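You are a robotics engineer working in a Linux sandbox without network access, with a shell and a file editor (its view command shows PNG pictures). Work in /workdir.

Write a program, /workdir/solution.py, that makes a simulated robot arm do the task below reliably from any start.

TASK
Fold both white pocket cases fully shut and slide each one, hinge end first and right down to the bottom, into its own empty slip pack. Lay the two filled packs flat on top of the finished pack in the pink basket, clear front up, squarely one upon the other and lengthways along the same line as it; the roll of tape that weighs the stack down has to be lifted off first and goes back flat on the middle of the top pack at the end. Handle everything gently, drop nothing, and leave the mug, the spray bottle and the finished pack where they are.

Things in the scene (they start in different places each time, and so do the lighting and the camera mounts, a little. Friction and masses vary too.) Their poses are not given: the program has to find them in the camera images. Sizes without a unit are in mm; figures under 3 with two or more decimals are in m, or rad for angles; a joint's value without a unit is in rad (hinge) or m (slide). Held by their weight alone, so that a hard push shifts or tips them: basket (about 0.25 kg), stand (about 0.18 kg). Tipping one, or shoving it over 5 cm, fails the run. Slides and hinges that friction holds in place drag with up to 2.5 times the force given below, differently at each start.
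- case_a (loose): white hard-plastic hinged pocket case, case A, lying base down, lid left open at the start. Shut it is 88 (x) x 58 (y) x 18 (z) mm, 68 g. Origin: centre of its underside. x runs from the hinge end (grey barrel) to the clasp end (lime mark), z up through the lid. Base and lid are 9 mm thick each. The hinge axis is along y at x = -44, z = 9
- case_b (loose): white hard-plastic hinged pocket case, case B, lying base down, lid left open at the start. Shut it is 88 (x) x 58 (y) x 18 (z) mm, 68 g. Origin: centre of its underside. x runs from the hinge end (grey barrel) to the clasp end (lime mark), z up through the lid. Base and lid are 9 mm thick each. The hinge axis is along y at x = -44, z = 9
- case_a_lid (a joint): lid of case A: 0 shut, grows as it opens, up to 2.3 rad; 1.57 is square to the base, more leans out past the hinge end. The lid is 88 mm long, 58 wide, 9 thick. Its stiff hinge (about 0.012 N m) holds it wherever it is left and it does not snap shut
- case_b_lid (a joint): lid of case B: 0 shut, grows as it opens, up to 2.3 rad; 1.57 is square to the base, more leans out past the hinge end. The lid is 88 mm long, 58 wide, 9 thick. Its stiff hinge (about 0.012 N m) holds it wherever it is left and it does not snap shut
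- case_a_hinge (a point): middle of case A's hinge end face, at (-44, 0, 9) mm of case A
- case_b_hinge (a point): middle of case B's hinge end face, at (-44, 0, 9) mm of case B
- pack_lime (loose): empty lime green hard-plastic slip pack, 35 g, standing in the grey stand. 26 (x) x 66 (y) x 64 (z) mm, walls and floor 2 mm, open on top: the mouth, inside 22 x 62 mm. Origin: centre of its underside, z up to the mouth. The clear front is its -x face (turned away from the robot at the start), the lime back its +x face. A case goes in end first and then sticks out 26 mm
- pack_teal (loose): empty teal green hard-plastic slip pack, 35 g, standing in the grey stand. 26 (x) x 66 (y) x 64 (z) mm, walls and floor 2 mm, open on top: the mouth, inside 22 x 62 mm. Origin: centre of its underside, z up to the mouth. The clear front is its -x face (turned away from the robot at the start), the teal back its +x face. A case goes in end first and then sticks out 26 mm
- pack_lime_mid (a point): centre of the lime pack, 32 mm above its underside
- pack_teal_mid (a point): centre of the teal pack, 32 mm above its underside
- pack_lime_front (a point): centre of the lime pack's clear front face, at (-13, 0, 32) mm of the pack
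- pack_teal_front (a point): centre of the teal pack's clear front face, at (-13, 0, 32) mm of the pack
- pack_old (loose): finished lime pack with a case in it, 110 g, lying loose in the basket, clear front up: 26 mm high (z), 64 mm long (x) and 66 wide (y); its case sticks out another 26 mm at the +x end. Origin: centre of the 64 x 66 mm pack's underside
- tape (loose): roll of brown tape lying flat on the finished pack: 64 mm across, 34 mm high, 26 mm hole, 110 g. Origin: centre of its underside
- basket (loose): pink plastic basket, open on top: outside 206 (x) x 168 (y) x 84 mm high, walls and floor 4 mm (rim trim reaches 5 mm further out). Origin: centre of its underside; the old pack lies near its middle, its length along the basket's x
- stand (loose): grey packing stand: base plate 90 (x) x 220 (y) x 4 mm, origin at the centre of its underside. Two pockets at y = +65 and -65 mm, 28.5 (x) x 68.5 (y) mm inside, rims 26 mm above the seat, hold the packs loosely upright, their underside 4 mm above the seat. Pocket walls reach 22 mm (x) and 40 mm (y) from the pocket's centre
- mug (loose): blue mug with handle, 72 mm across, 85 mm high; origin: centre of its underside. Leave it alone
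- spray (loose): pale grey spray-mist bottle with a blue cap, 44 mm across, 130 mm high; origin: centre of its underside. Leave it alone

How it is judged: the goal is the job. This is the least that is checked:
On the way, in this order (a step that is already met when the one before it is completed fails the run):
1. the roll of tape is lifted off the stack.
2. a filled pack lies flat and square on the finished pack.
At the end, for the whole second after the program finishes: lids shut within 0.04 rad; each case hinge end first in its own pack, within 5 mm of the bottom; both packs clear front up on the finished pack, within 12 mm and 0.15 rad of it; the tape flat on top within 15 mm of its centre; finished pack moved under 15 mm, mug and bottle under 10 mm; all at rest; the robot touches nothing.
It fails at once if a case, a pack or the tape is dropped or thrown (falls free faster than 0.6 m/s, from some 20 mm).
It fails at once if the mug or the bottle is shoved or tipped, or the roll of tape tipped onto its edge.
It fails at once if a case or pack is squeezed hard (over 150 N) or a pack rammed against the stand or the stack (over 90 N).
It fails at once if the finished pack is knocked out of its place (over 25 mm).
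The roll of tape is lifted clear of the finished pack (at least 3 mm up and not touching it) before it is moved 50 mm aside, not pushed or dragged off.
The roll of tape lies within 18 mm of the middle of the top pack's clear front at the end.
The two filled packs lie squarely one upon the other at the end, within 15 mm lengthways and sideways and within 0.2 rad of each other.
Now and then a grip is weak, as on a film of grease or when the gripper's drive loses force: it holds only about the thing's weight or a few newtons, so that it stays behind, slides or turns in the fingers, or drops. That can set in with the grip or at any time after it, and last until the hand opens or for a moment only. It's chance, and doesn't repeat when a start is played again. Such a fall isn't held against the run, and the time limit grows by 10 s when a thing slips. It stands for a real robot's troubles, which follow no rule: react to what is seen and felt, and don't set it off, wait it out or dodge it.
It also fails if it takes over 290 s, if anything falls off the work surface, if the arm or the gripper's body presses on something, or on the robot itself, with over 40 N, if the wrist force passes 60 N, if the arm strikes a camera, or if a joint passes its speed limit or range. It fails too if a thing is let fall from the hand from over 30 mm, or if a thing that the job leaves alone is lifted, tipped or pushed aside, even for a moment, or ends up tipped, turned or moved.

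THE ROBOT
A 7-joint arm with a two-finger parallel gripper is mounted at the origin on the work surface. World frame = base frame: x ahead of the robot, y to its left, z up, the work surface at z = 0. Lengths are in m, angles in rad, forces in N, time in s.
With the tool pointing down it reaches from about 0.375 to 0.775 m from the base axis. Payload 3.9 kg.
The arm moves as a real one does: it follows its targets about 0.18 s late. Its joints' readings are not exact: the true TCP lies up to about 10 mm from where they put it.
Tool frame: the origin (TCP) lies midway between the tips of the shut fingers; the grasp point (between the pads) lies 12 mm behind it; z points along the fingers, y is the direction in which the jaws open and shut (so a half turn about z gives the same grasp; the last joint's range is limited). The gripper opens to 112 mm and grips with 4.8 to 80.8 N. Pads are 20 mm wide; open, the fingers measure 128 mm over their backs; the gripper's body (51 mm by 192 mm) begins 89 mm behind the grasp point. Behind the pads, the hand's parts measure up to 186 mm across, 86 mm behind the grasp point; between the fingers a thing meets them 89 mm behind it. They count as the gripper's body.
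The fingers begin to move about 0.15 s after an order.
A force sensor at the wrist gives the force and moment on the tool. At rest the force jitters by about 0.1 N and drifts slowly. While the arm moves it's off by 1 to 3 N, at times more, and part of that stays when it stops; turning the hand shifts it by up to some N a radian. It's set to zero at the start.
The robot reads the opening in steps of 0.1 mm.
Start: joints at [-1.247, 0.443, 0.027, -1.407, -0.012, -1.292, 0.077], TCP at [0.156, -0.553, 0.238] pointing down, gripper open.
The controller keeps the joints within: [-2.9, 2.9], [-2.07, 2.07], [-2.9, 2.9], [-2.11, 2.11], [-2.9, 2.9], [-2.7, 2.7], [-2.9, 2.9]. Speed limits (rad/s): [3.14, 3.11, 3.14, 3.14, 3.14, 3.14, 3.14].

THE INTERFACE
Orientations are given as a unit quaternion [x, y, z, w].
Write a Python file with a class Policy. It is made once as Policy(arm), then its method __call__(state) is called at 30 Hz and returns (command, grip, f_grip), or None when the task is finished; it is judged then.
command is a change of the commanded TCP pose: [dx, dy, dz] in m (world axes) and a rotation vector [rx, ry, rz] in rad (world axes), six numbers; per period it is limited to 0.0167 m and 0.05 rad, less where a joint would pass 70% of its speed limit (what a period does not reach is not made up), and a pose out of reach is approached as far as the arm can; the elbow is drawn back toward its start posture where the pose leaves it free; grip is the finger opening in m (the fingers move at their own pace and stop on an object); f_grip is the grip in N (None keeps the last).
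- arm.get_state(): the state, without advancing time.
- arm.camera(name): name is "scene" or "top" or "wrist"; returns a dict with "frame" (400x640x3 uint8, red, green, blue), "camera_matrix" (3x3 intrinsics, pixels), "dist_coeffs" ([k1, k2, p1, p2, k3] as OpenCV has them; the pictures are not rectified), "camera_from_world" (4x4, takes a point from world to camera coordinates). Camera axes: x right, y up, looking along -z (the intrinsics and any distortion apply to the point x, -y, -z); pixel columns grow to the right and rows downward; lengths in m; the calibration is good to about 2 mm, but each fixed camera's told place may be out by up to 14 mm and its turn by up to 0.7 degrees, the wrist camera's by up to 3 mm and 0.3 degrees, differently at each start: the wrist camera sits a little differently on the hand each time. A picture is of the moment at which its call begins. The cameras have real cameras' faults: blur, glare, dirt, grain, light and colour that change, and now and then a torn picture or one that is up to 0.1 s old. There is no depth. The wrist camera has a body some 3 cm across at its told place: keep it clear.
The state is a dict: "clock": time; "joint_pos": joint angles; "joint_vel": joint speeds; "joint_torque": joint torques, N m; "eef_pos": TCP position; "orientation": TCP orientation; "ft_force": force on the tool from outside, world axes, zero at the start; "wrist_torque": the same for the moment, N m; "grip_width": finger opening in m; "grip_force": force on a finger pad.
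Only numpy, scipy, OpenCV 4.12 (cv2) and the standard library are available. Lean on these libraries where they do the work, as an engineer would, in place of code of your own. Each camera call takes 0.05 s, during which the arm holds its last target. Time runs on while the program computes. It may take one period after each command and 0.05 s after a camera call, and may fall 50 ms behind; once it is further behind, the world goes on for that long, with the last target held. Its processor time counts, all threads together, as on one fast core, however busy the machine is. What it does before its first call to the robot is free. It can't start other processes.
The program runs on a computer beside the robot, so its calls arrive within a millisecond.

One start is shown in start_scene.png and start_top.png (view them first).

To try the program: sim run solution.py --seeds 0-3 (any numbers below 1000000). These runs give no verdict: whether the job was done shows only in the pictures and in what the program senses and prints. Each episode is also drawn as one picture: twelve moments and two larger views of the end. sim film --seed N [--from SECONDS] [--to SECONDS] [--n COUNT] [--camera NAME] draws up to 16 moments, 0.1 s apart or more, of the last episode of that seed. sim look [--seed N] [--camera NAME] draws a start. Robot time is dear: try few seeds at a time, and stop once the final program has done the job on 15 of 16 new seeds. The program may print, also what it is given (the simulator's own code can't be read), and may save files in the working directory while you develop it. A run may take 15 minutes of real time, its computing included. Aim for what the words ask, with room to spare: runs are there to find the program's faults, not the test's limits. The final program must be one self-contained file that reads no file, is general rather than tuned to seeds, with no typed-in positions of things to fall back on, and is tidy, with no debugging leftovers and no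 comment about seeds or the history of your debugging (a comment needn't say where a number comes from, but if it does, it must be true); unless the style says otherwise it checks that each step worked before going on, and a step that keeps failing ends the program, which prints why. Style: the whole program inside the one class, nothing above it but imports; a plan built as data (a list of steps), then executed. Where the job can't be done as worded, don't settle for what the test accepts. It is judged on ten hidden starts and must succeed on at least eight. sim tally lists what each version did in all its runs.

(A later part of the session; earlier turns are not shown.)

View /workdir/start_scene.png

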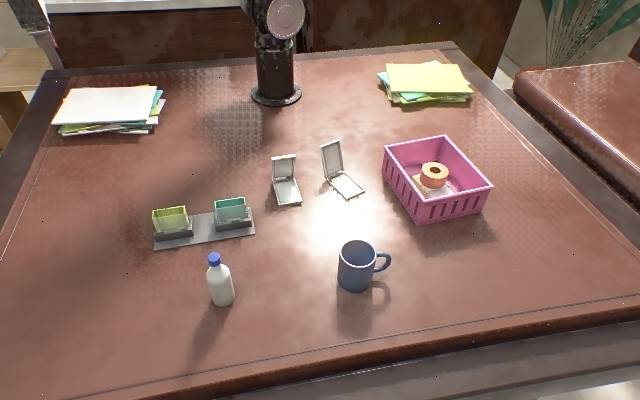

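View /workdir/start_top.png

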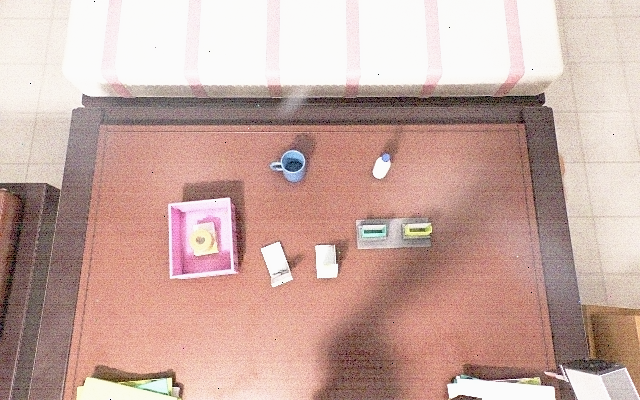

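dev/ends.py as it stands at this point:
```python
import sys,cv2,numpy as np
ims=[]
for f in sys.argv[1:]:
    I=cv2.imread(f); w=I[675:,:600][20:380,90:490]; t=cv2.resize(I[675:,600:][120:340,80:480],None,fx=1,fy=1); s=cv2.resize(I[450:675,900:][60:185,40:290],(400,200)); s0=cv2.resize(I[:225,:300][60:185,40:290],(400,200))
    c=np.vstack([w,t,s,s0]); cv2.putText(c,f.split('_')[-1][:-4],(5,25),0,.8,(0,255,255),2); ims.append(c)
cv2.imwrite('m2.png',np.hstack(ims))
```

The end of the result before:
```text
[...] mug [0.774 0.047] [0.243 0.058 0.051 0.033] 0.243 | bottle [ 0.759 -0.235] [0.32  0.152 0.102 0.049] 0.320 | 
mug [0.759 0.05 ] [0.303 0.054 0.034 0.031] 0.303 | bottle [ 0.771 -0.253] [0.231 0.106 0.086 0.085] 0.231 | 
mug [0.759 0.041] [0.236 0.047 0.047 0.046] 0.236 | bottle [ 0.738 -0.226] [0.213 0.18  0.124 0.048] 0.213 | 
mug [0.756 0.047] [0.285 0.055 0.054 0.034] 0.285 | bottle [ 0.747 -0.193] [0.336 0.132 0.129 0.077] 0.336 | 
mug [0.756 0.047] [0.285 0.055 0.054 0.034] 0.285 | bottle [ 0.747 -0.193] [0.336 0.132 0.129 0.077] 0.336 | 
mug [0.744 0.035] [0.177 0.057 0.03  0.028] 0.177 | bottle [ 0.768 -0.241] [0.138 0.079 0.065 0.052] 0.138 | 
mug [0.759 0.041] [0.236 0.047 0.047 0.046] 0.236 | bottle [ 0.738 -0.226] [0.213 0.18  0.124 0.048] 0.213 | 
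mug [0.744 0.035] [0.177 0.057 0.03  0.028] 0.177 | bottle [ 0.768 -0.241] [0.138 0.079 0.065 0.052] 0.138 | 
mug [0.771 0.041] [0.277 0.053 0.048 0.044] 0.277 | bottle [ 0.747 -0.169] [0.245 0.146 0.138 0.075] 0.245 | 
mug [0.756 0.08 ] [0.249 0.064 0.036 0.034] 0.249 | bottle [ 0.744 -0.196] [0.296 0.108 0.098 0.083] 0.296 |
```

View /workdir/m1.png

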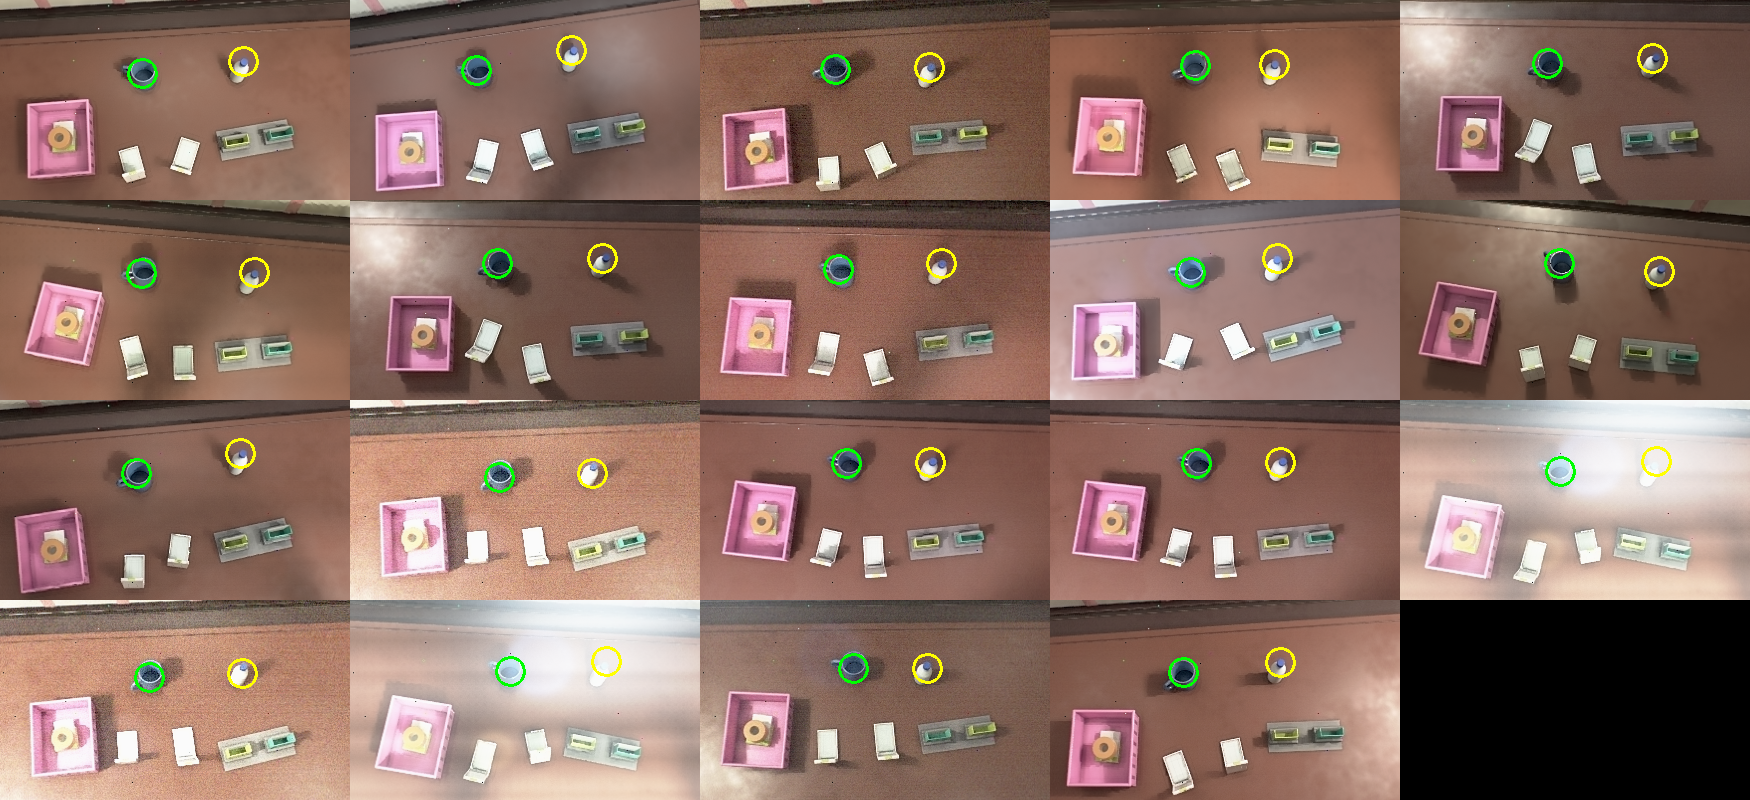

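```bash
cd /workdir && awk 'length>120' solution.py; md5sum solution.py; sim run solution.py --seeds 300-303 > v1.log; grep -v "done: \(survey\|lift\|find\|shut\|put case\|slide\|lay\|stack\)" v1.log; python dev/ends.py $(grep -o "/workdir/pics/.*png" v1.log)
```

View /workdir/m2.png

```text
13d19c2d536d025093df6ecd6aa977ac  solution.py
seed 300: ran (201.5 s, 3.95 s of it while the program computed)
  peaks (forces smoothed over 0.04 s; joint_speed as a share of its limit): {'wrist_N': 13.94, 'joint_speed': 0.68}
  printed:
    200.2 s  done: put the tape back
seed 301: ran (215.45 s, 5.5 s of it while the program computed)
  peaks (forces smoothed over 0.04 s; joint_speed as a share of its limit): {'wrist_N': 11.73, 'joint_speed': 0.68}
  printed:
    174.7 s  could not stack pack 1: right pack slips in the fingers
    176.1 s  could not free the hand: right pack slipped out of the fingers
    214.2 s  done: put the tape back
seed 302: ran (212.9 s, 5.15 s of it while the program computed)
  peaks (forces smoothed over 0.04 s; joint_speed as a share of its limit): {'wrist_N': 13.69, 'joint_speed': 0.68}
  printed:
    127.3 s  could not lay pack 2 flat: left pack slipped out of the fingers
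    211.6 s  done: put the tape back
seed 303: ran (197.32 s, 3.32 s of it while the program computed)
  peaks (forces smoothed over 0.04 s; joint_speed as a share of its limit): {'wrist_N': 15.53, 'joint_speed': 0.68}
  printed:
    196.0 s  done: put the tape back
seed 300 drawn, picture: /workdir/pics/film_50_300.png
seed 301 drawn, picture: /workdir/pics/film_50_301.png
seed 302 drawn, picture: /workdir/pics/film_50_302.png
seed 303 drawn, picture: /workdir/pics/film_50_303.png
4 run
```

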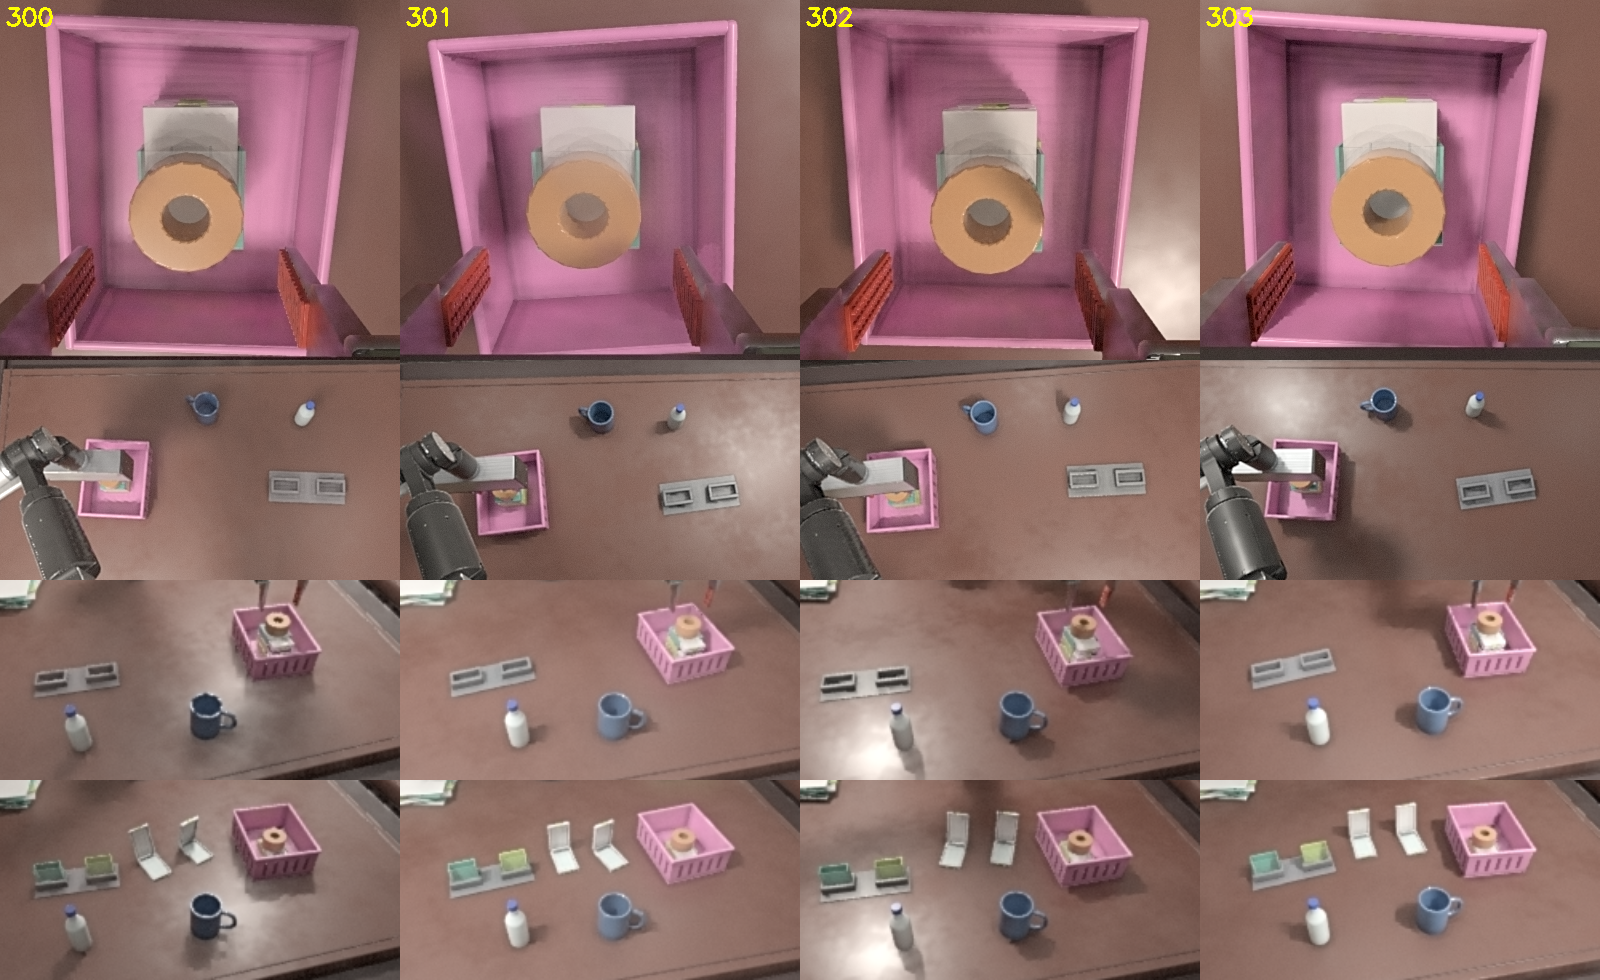

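```bash
cd /workdir && sim run solution.py --seeds 304-307 > v2.log; grep -v "done: \(survey\|lift\|find\|shut\|put case\|slide\|lay\|stack\)" v2.log; python dev/ends.py $(grep -o "/workdir/pics/.*png" v2.log)
```

View /workdir/m2.png

```text
seed 304: ran (200.32 s, 3.79 s of it while the program computed)
  peaks (forces smoothed over 0.04 s; joint_speed as a share of its limit): {'wrist_N': 14.38, 'joint_speed': 0.68}
  printed:
    199.0 s  done: put the tape back
seed 305: ran (225.77 s, 3.56 s of it while the program computed)
  peaks (forces smoothed over 0.04 s; joint_speed as a share of its limit): {'wrist_N': 12.42, 'joint_speed': 0.68}
  printed:
    112.8 s  could not slide case 2 into its pack: the case has slipped in the fingers
    224.5 s  done: put the tape back
seed 306: ran (199.62 s, 4.03 s of it while the program computed)
  peaks (forces smoothed over 0.04 s; joint_speed as a share of its limit): {'wrist_N': 13.14, 'joint_speed': 0.68}
  printed:
    198.3 s  done: put the tape back
seed 307: ran (196.44 s, 3.61 s of it while the program computed)
  peaks (forces smoothed over 0.04 s; joint_speed as a share of its limit): {'wrist_N': 12.79, 'joint_speed': 0.68}
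  printed:
    195.1 s  done: put the tape back
seed 304 drawn, picture: /workdir/pics/film_54_304.png
seed 305 drawn, picture: /workdir/pics/film_54_305.png
seed 306 drawn, picture: /workdir/pics/film_54_306.png
seed 307 drawn, picture: /workdir/pics/film_54_307.png
4 run
```

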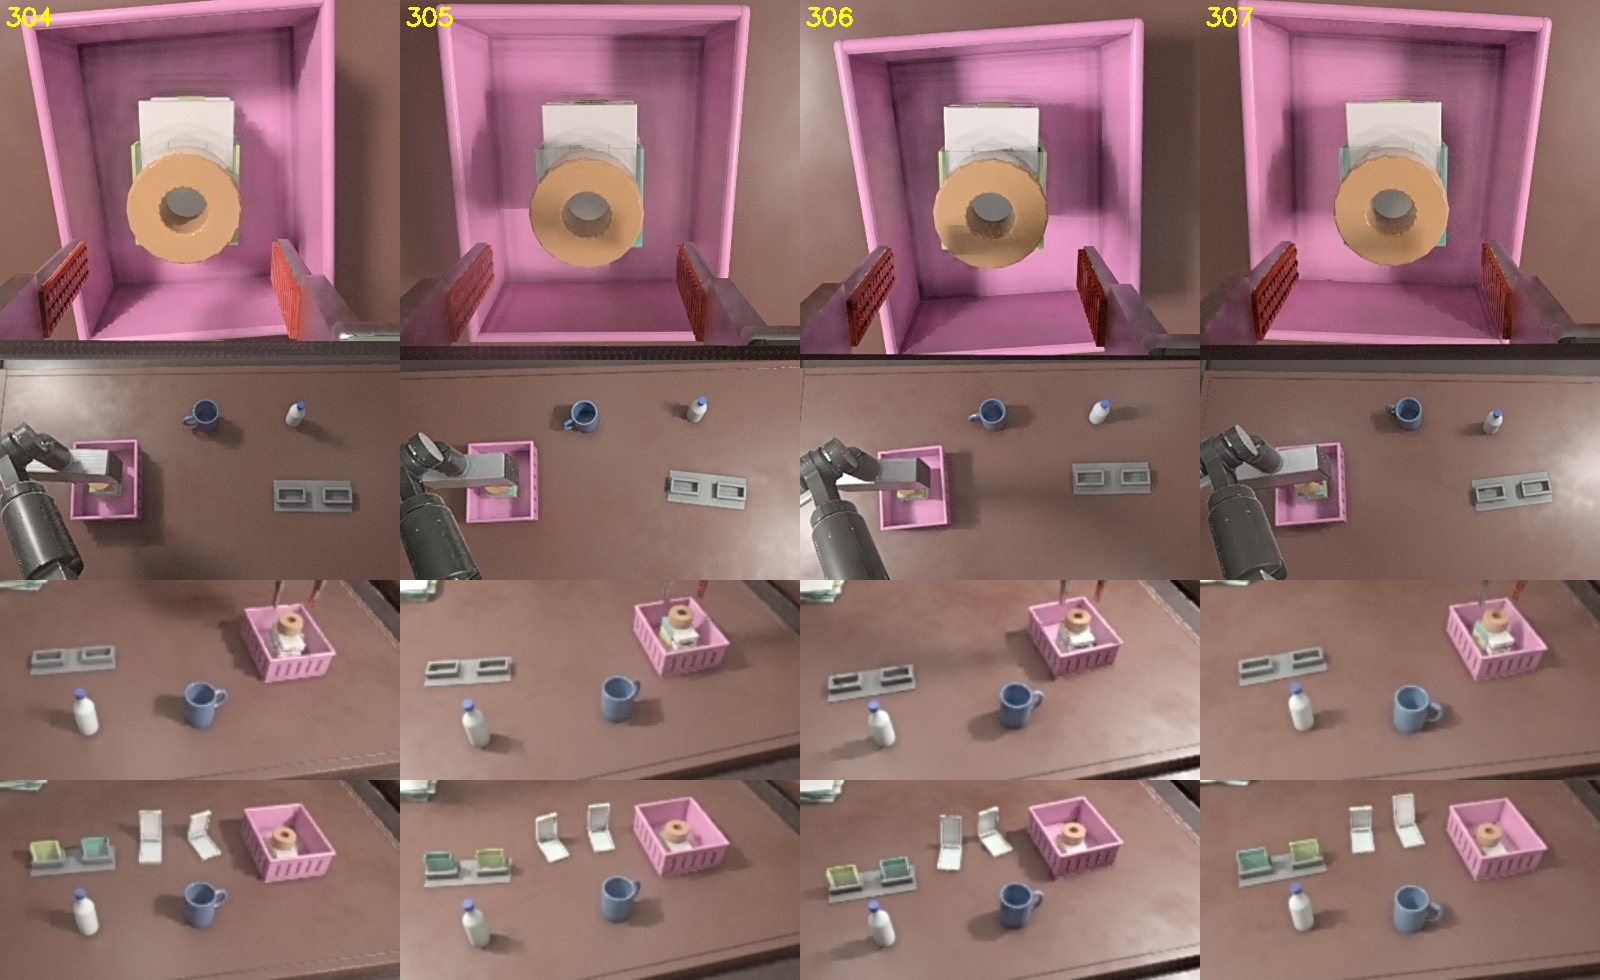

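```bash
cd /workdir && sim run solution.py --seeds 308-311 > v3.log; grep -v "done: \(survey\|lift\|find\|shut\|put case\|slide\|lay\|stack\)" v3.log; python dev/ends.py $(grep -o "/workdir/pics/.*png" v3.log)
```

View /workdir/m2.png

```text
seed 308: ran (200.56 s, 3.46 s of it while the program computed)
  peaks (forces smoothed over 0.04 s; joint_speed as a share of its limit): {'wrist_N': 14.73, 'joint_speed': 0.68}
  printed:
    199.3 s  done: put the tape back
seed 309: ran (196.72 s, 3.42 s of it while the program computed)
  peaks (forces smoothed over 0.04 s; joint_speed as a share of its limit): {'wrist_N': 8.23, 'joint_speed': 0.68}
  printed:
    195.4 s  done: put the tape back
seed 310: ran (199.65 s, 3.72 s of it while the program computed)
  peaks (forces smoothed over 0.04 s; joint_speed as a share of its limit): {'wrist_N': 20.71, 'joint_speed': 0.68}
  printed:
    198.3 s  done: put the tape back
seed 311: ran (198.52 s, 3.82 s of it while the program computed)
  peaks (forces smoothed over 0.04 s; joint_speed as a share of its limit): {'wrist_N': 11.53, 'joint_speed': 0.68}
  printed:
    197.2 s  done: put the tape back
seed 308 drawn, picture: /workdir/pics/film_58_308.png
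seed 309 drawn, picture: /workdir/pics/film_58_309.png
seed 310 drawn, picture: /workdir/pics/film_58_310.png
seed 311 drawn, picture: /workdir/pics/film_58_311.png
4 run
```

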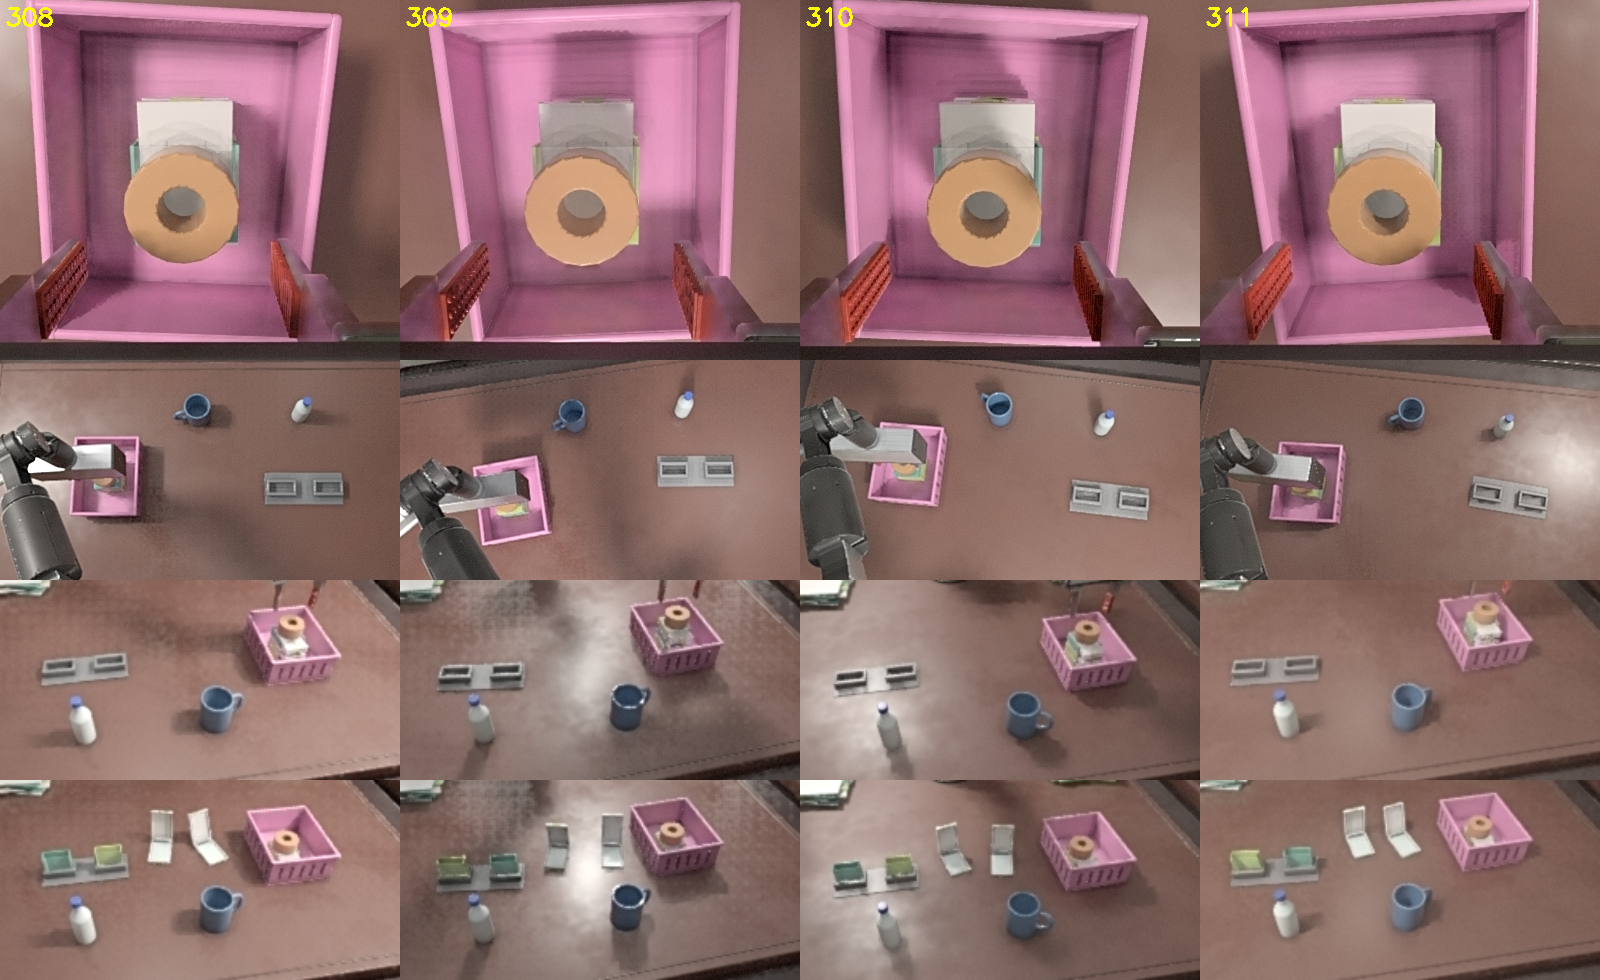

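```bash
cd /workdir && sim run solution.py --seeds 312-315 > v4.log; grep -v "done: \(survey\|lift\|find\|shut\|put case\|slide\|lay\|stack\)" v4.log; python dev/ends.py $(grep -o "/workdir/pics/.*png" v4.log); sim tally; md5sum solution.py
```

View /workdir/m2.png

```text
seed 312: ran (199.44 s, 3.81 s of it while the program computed)
  peaks (forces smoothed over 0.04 s; joint_speed as a share of its limit): {'wrist_N': 16.75, 'joint_speed': 0.68}
  printed:
    198.1 s  done: put the tape back
seed 313: ran (204.56 s, 3.73 s of it while the program computed)
  peaks (forces smoothed over 0.04 s; joint_speed as a share of its limit): {'wrist_N': 16.12, 'joint_speed': 0.68}
  printed:
    203.3 s  done: put the tape back
seed 314: ran (91.99 s, 16.18 s of it while the program computed)
  peaks (forces smoothed over 0.04 s; joint_speed as a share of its limit): {'wrist_N': 2.4, 'joint_speed': 0.34}
  printed:
     43.0 s  could not find the finished pack: finished pack is nowhere to be seen
     58.3 s  could not find the finished pack: finished pack is nowhere to be seen
     73.5 s  could not find the finished pack: finished pack is nowhere to be seen
     88.8 s  could not find the finished pack: finished pack is nowhere to be seen
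    Giving up: failed 4 times to find the finished pack.
seed 315: ran (201.9 s, 3.5 s of it while the program computed)
  peaks (forces smoothed over 0.04 s; joint_speed as a share of its limit): {'wrist_N': 14.32, 'joint_speed': 0.67}
  printed:
    200.6 s  done: put the tape back
seed 312 drawn, picture: /workdir/pics/film_62_312.png
seed 313 drawn, picture: /workdir/pics/film_62_313.png
seed 314 drawn, picture: /workdir/pics/film_62_314.png
seed 315 drawn, picture: /workdir/pics/film_62_315.png
4 run
versions 1-8: 24 runs
version 9, dev/f_a.py: 1 runs, on seeds 5; peak wrist force 36 N, highest fall 21 mm, largest shift of a thing to be left alone 0 mm
version 10, dev/f_e.py: 2 runs, on seeds 9; peak wrist force 32 N, highest fall 36 mm, largest shift of a thing to be left alone 0 mm
version 11, dev/f_f.py: 1 runs, on seeds 10; peak wrist force 15 N, highest fall 0 mm, largest shift of a thing to be left alone 0 mm
version 12, dev/f_d.py: 1 runs, on seeds 8; peak wrist force 13 N, highest fall 45 mm, largest shift of a thing to be left alone 0 mm
version 13, dev/f_f.py: 1 runs, on seeds 10; peak wrist force 14 N, highest fall 2 mm, largest shift of a thing to be left alone 0 mm
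version 14, dev/f_g.py: 2 runs, on seeds 11; peak wrist force 42 N, highest fall 95 mm, largest shift of a thing to be left alone 0 mm
version 15, dev/f_h.py: 1 runs, on seeds 12; peak wrist force 13 N, highest fall 77 mm, largest shift of a thing to be left alone 0 mm
version 16, dev/f_i.py: 1 runs, on seeds 13; peak wrist force 20 N, highest fall 106 mm, largest shift of a thing to be left alone 5 mm
version 17, solution.py: 4 runs, on seeds 100-103; peak wrist force 15 N, highest fall 1 mm, largest shift of a thing to be left alone 0 mm
version 18, solution.py: 4 runs, on seeds 200-203; peak wrist force 16 N, highest fall 1 mm, largest shift of a thing to be left alone 0 mm
version 19, dev/probe4.py: 4 runs, on seeds 200-203; peak wrist force 0 N, highest fall 0 mm, largest shift of a thing to be left alone 0 mm
version 20, solution.py as it stands: 16 runs, on seeds 300-315; peak wrist force 21 N, highest fall 1 mm, largest shift of a thing to be left alone 0 mm
13d19c2d536d025093df6ecd6aa977ac  solution.py
```

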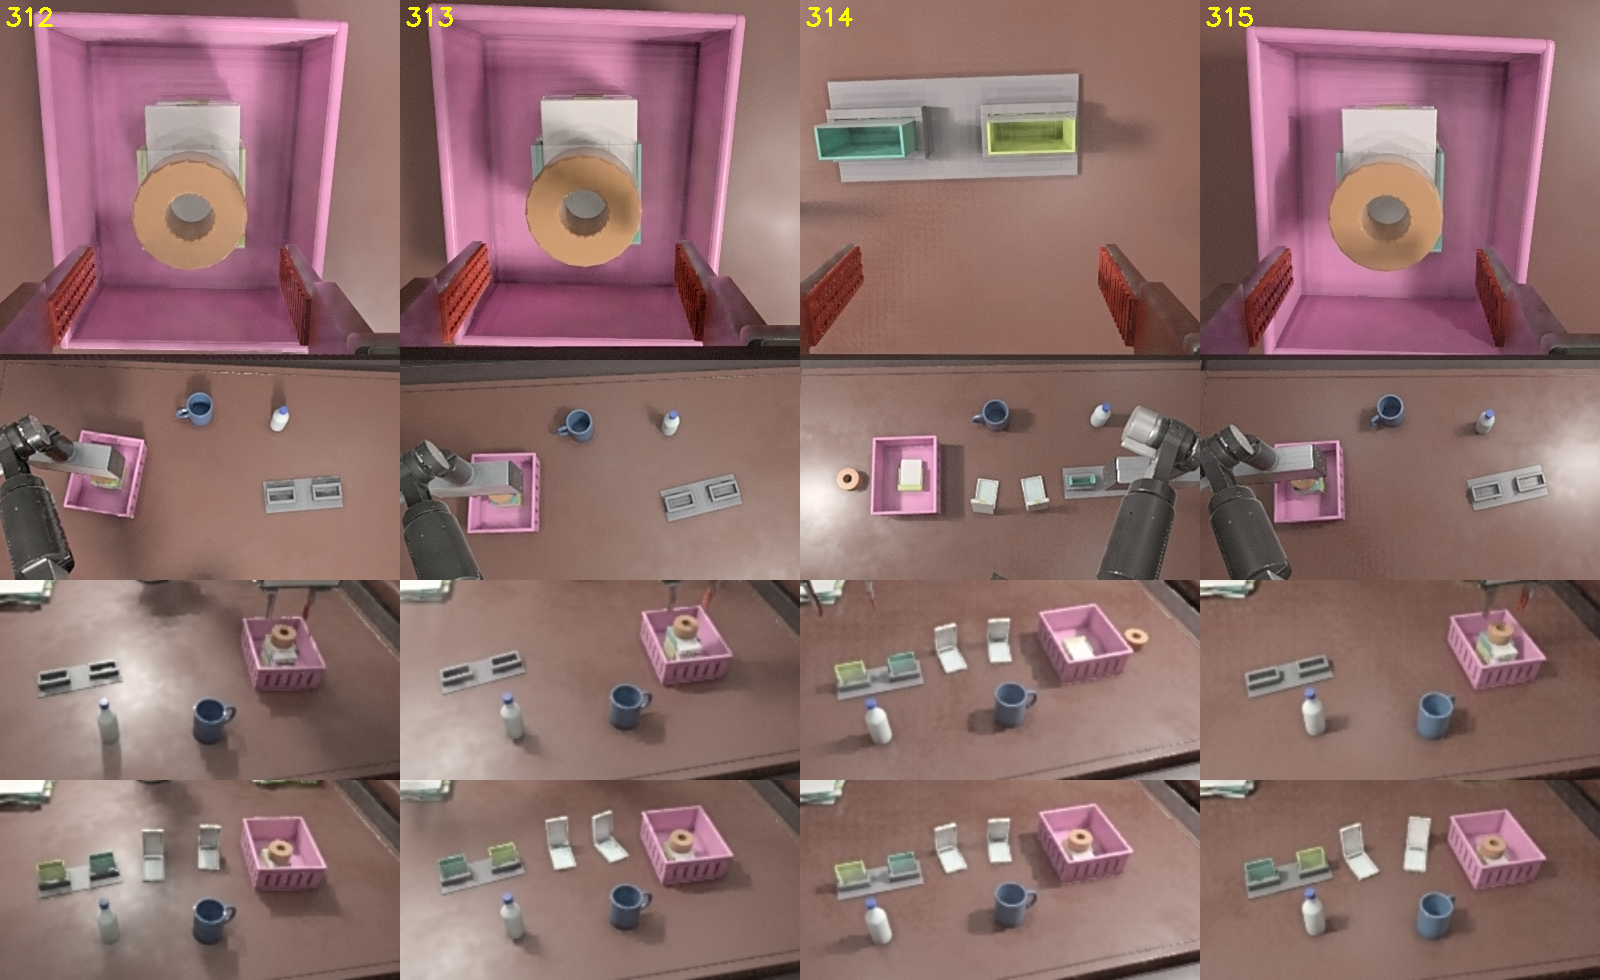

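```bash
cd /workdir && sim film --seed 314 --from 25.5 --to 36 --n 9 --camera wrist; grep -h -A5 "seed 314" v4.log | head -8; cat data/*.txt | grep "refit finished pack" | awk '{print $NF}' | sort -n | tr '\n' ' '
```

```text
picture: /workdir/pics/part_4_314.png
seed 314: ran (91.99 s, 16.18 s of it while the program computed)
  peaks (forces smoothed over 0.04 s; joint_speed as a share of its limit): {'wrist_N': 2.4, 'joint_speed': 0.34}
  printed:
      9.5 s  done: survey the table
     25.0 s  done: lift the tape off
     43.0 s  could not find the finished pack: finished pack is nowhere to be seen
--
seed 314 drawn, picture: /workdir/pics/film_62_314.png
0.55 0.56 0.62 0.62 0.63 0.63 0.64 0.65 0.69 0.69 0.72 0.73 0.74 0.75 0.75
```

View /workdir/pics/part_4_314.png

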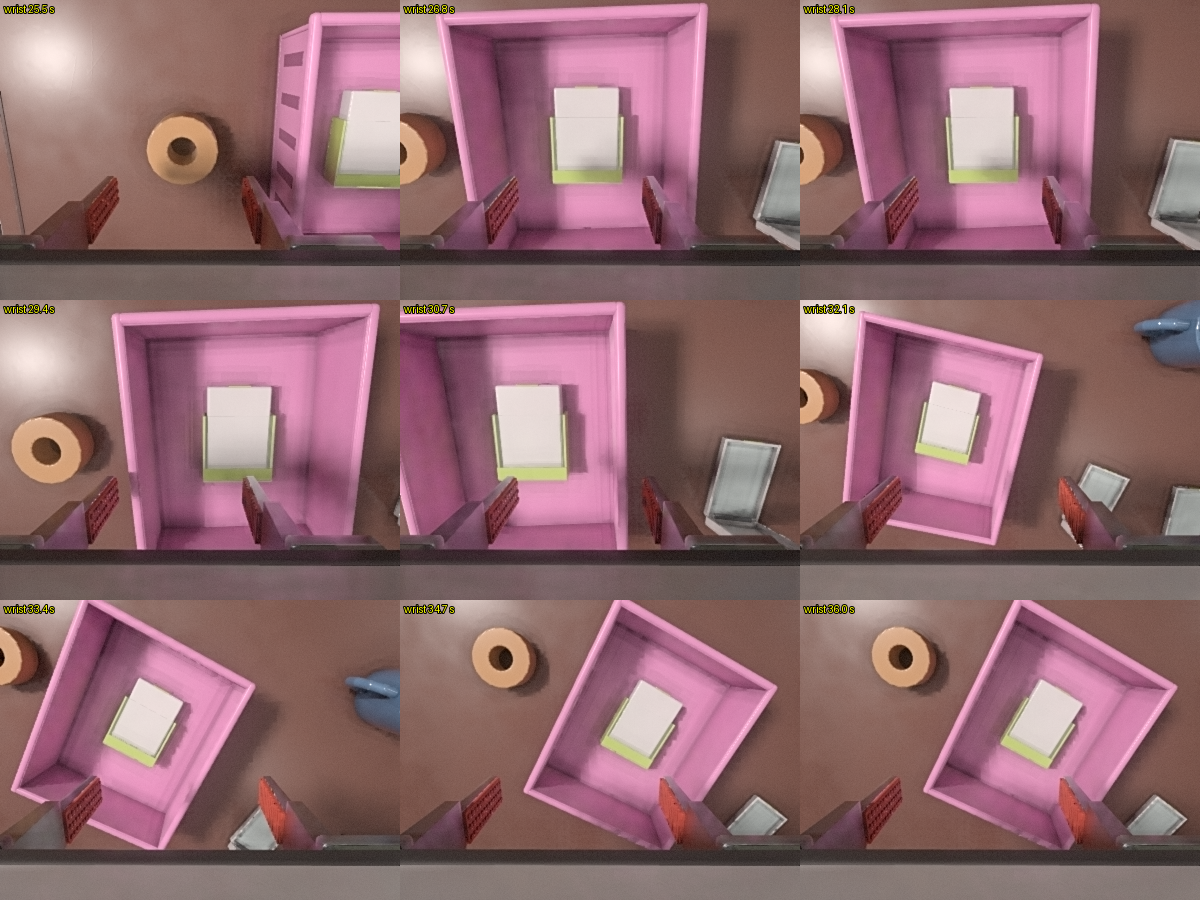

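```bash
cd /workdir && md5sum solution.py; sed -n 1,11p solution.py; grep -n -i "seed\|debug\|todo\|open(\|pickle" solution.py; grep -n "print(" solution.py; grep -n "^[^ ]" solution.py; python - <<'EOF'
import re
s=open('solution.py').read()
print('unused:',[n for n in re.findall(r'def (\w+)',s) if len(re.findall(r'\b'+n+r'\b',s))<2 and not n.startswith('__')])
EOF
grep -h "^seed.*ran" v[1-4].log | awk '{print $2,$4}' | tr '\n' ' '
```

```text
13d19c2d536d025093df6ecd6aa977ac  solution.py
import functools
import itertools
from types import SimpleNamespace as Record

import cv2
import numpy as np
from scipy.spatial.transform import Rotation


class Policy:
    """Shuts two cases, slides them into their packs and stacks the packs in the basket.
94:                print(f"{self.state['clock']:5.1f} s  done: {name}")
97:                print(f"{self.state['clock']:5.1f} s  could not {name}: {setback}")
100:                    print("Giving up: the hand cannot be got free.")
103:                    print(f"Giving up: failed {self.TRIES} times to {name}.")
528:                print(f"{self.state['clock']:5.1f} s  could not free the hand: {setback}")
1:import functools
2:import itertools
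3:from types import SimpleNamespace as Record
5:import cv2
6:import numpy as np
7:from scipy.spatial.transform import Rotation
10:class Policy:
unused: []
300: (201.5 301: (215.45 302: (212.9 303: (197.32 304: (200.32 305: (225.77 306: (199.62 307: (196.44 308: (200.56 309: (196.72 310: (199.65 311: (198.52 312: (199.44 313: (204.56 314: (91.99 315: (201.9
```

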